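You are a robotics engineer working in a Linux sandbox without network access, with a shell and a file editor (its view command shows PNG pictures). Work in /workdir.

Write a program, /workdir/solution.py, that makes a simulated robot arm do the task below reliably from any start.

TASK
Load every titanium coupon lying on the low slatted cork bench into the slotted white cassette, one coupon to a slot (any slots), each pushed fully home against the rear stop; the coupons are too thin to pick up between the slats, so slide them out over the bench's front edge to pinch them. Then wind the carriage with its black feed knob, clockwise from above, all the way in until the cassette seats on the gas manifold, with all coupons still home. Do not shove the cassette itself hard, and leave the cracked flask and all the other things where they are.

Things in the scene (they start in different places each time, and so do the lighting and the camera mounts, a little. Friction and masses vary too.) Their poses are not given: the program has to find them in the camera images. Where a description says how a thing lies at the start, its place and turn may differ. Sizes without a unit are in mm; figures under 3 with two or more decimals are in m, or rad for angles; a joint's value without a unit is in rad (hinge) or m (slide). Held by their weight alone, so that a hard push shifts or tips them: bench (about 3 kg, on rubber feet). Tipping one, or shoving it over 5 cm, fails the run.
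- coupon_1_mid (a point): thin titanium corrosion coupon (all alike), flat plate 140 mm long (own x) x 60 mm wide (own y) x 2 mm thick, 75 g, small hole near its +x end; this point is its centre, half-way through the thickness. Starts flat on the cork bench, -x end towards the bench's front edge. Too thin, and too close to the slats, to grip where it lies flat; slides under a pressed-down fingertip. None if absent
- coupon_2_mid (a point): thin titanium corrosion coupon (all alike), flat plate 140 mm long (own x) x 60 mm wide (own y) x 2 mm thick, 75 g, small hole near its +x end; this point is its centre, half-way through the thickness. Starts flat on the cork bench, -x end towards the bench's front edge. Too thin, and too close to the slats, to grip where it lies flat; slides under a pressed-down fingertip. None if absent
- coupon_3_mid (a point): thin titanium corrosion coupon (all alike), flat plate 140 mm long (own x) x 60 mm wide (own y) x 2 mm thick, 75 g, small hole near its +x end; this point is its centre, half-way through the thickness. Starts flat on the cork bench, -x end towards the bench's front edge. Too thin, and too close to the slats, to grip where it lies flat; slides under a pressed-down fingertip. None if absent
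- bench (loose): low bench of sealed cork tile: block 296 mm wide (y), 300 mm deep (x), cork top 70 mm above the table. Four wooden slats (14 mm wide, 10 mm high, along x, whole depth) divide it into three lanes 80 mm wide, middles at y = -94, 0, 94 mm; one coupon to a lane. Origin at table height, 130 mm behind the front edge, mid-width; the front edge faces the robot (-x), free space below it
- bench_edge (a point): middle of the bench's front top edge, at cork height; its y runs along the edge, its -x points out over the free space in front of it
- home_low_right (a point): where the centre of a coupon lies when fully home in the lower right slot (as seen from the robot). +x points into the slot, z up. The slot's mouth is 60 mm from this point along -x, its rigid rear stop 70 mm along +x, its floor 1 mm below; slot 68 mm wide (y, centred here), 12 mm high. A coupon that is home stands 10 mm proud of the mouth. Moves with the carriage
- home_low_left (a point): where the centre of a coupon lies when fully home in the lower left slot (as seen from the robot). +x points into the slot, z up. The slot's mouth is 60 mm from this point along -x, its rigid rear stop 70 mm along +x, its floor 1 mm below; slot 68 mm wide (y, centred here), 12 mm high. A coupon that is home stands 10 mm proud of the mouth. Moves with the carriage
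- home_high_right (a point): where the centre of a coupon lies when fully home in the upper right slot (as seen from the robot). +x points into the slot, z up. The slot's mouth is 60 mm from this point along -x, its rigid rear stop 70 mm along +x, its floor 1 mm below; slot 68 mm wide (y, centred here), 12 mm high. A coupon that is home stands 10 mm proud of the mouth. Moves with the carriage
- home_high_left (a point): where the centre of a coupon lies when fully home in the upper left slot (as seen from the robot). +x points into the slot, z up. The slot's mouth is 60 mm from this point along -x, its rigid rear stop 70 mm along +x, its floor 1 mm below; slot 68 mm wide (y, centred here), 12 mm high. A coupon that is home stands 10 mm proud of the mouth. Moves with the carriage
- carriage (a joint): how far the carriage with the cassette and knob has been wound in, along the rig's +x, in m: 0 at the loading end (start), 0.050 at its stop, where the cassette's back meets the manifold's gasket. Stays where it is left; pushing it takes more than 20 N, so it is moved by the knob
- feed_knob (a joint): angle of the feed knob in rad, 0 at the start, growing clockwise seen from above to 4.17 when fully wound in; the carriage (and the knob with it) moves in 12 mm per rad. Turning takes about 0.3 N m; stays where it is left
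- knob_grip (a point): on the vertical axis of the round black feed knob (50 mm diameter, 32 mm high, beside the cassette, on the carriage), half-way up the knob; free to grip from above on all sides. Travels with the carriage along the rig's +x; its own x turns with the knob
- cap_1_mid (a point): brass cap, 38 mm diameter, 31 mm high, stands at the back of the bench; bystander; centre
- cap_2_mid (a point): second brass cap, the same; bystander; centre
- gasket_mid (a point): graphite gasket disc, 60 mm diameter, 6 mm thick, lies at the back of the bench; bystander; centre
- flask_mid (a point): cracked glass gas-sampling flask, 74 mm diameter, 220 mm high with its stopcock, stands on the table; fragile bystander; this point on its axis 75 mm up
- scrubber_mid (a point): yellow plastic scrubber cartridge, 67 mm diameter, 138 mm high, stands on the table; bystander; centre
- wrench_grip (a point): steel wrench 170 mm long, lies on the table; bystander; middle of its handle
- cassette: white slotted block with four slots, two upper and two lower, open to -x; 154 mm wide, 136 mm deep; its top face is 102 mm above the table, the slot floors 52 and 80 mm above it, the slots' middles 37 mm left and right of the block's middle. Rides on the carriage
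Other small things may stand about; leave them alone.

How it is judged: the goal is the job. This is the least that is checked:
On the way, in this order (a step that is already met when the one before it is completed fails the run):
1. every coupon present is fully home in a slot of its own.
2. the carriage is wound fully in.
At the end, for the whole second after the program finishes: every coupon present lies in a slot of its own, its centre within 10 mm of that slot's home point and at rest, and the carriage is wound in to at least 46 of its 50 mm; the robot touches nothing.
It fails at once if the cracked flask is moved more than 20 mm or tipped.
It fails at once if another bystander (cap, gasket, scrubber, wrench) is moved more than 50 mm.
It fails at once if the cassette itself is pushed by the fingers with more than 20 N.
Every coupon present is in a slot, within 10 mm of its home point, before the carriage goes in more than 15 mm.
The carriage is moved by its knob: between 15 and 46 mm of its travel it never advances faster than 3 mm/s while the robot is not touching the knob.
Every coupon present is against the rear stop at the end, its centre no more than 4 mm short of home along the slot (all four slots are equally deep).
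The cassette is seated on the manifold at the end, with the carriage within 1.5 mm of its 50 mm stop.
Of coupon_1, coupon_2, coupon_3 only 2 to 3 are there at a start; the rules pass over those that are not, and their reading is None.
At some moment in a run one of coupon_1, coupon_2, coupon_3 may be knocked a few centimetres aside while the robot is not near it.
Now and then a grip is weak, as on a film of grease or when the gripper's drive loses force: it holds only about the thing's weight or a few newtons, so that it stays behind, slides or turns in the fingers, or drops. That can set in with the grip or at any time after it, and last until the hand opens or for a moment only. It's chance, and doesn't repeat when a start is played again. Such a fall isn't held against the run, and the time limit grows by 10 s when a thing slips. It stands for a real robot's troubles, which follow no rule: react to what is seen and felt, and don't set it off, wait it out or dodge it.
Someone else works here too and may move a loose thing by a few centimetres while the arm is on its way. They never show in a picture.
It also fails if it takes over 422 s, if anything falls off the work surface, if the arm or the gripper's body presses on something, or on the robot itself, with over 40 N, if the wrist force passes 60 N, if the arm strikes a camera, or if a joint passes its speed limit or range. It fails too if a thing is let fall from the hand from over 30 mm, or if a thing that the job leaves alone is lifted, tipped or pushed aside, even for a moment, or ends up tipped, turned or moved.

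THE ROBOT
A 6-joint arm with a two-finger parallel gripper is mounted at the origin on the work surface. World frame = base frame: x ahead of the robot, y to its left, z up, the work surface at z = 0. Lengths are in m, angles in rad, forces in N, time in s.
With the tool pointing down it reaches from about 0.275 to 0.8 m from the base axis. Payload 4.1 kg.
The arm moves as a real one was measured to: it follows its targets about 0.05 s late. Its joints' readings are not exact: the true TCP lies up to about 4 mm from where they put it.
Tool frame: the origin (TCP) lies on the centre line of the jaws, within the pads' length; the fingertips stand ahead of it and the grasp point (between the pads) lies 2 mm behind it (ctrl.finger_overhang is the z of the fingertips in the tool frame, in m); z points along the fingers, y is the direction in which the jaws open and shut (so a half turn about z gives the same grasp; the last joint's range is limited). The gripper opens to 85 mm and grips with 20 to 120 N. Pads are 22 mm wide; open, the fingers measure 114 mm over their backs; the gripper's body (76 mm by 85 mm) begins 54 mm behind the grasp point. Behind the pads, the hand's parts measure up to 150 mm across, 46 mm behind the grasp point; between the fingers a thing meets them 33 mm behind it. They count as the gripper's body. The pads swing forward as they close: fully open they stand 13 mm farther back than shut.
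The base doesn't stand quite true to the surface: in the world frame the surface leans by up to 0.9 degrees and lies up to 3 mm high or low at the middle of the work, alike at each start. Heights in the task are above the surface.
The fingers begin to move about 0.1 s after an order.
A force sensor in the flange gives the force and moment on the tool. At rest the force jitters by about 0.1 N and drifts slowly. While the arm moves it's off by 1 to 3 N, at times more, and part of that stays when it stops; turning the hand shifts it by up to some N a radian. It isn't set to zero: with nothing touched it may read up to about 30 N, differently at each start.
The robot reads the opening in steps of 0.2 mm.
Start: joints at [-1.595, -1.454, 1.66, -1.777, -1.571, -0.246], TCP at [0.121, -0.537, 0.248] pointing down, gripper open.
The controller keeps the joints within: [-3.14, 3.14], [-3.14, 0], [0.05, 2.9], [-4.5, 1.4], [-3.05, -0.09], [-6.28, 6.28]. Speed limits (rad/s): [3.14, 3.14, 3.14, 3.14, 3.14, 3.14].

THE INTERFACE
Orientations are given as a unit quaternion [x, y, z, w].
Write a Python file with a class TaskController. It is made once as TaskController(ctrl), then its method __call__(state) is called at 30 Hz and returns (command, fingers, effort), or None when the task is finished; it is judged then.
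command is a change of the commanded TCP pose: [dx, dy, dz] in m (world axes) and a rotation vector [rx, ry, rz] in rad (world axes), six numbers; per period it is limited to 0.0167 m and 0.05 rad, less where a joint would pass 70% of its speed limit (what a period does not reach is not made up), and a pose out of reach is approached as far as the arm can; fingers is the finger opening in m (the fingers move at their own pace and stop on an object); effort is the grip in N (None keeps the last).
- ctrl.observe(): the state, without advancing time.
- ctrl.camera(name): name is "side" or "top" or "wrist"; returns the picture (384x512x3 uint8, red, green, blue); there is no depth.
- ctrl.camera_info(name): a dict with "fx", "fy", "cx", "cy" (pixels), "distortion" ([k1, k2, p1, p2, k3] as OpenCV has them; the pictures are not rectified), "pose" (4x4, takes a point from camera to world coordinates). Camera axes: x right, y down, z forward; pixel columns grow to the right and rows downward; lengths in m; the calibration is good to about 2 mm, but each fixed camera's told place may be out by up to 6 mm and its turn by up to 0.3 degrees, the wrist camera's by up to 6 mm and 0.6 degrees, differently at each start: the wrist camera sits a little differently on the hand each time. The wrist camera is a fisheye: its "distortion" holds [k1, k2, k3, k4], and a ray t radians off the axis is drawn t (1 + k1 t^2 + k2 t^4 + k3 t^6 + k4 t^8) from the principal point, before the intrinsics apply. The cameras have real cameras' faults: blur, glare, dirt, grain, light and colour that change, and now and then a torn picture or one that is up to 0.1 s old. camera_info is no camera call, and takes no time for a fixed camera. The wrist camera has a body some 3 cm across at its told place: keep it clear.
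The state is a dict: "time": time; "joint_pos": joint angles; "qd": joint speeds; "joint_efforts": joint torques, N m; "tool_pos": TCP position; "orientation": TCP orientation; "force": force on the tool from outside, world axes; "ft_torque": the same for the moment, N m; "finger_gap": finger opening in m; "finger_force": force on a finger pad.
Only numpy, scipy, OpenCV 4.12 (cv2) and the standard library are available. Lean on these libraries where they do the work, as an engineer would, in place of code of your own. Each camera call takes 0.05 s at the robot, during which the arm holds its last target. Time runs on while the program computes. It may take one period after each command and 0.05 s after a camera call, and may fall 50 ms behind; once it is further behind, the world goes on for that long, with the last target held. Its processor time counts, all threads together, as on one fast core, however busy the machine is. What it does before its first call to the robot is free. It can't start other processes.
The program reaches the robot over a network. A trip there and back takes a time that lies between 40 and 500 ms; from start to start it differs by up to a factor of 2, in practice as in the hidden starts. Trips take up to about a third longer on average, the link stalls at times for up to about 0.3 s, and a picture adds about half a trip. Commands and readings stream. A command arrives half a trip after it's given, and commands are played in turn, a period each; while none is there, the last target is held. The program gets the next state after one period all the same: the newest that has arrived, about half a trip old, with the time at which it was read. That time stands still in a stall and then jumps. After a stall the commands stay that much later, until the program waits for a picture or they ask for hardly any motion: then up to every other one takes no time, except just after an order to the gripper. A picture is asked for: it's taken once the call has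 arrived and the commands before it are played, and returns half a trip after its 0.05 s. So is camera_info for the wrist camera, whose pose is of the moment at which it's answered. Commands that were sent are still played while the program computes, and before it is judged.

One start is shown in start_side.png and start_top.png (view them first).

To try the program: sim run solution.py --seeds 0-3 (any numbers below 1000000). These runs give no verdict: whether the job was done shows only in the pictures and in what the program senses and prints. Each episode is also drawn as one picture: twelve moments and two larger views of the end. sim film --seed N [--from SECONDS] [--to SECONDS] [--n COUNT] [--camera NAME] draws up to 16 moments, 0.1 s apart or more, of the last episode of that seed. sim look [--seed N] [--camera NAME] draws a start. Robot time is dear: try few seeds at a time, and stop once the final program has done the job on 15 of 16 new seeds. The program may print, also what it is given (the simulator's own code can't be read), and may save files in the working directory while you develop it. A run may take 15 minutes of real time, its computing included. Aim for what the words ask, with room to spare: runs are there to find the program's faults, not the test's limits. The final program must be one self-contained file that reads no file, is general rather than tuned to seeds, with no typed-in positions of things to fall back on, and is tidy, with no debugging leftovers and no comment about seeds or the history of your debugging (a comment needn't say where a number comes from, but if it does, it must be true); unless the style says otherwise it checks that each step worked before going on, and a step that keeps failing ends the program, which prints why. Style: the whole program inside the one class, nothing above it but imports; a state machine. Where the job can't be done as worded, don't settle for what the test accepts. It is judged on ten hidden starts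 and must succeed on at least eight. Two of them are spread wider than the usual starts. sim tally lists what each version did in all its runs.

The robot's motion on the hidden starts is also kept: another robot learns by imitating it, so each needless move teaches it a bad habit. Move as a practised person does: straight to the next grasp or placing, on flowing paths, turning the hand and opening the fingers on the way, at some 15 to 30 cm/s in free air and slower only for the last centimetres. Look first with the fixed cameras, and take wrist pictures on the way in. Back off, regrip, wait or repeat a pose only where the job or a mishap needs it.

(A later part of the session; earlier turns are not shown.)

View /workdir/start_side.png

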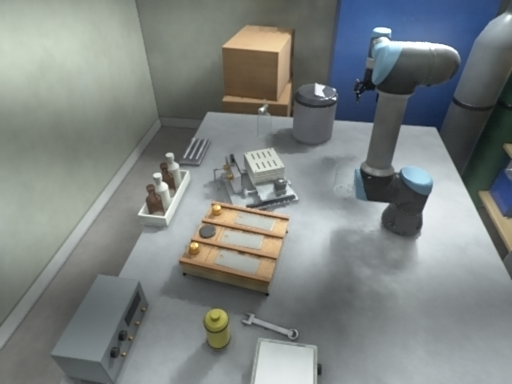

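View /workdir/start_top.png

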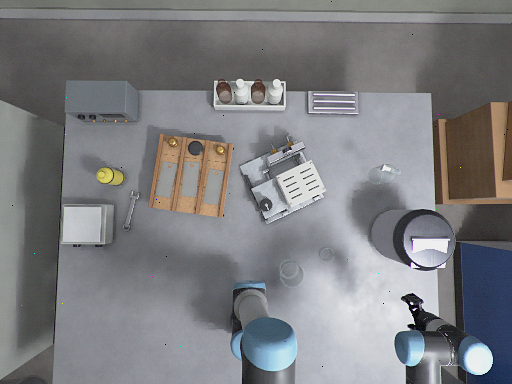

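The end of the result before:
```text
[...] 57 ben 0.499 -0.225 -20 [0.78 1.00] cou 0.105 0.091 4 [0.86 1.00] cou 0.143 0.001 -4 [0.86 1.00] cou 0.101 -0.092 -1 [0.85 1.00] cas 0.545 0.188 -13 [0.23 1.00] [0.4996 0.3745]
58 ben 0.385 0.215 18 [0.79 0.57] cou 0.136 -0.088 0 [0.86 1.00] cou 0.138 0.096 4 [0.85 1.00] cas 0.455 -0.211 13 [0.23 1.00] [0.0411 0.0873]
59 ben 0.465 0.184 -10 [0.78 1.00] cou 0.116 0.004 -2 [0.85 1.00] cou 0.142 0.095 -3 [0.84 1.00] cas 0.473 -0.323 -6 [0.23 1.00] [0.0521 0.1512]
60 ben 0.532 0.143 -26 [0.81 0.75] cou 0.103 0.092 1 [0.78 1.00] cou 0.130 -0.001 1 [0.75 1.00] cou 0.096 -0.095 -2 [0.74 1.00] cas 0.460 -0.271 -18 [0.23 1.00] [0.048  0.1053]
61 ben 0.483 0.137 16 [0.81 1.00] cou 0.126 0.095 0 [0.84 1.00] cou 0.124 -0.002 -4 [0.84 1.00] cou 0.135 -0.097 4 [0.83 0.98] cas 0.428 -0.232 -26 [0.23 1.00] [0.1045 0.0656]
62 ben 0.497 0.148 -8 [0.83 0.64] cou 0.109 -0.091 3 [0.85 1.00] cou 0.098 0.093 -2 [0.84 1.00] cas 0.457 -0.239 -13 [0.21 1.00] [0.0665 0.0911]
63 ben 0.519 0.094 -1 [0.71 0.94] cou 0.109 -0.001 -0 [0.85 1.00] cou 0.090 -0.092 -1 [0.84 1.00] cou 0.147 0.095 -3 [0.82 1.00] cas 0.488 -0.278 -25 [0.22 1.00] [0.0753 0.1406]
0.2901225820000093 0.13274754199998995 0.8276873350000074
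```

View /workdir/m0.png

```bash
cd /workdir; python3 - <<'E'
import pickle,cv2,numpy as np
log,pics=pickle.load(open('d/e1.pkl','rb'))
def ck(im):
    im=im.astype('f4');return np.clip(60+3*255*(im[...,0]-im[...,1])/(im[...,0]+im[...,1]+20),0,255).astype('u1')
a=[cv2.resize(ck(cv2.imread(f'looks/top_{s}.png')[110:238,200:370,::-1]),(768,576),interpolation=cv2.INTER_CUBIC) for s in(4,11)]
b=[cv2.resize(ck(pics[k]['im']),(768,576)) for k in(10,13)]
cv2.imwrite('z1.png',np.vstack([np.hstack(a),np.hstack(b)]))
E
```

View /workdir/z1.png

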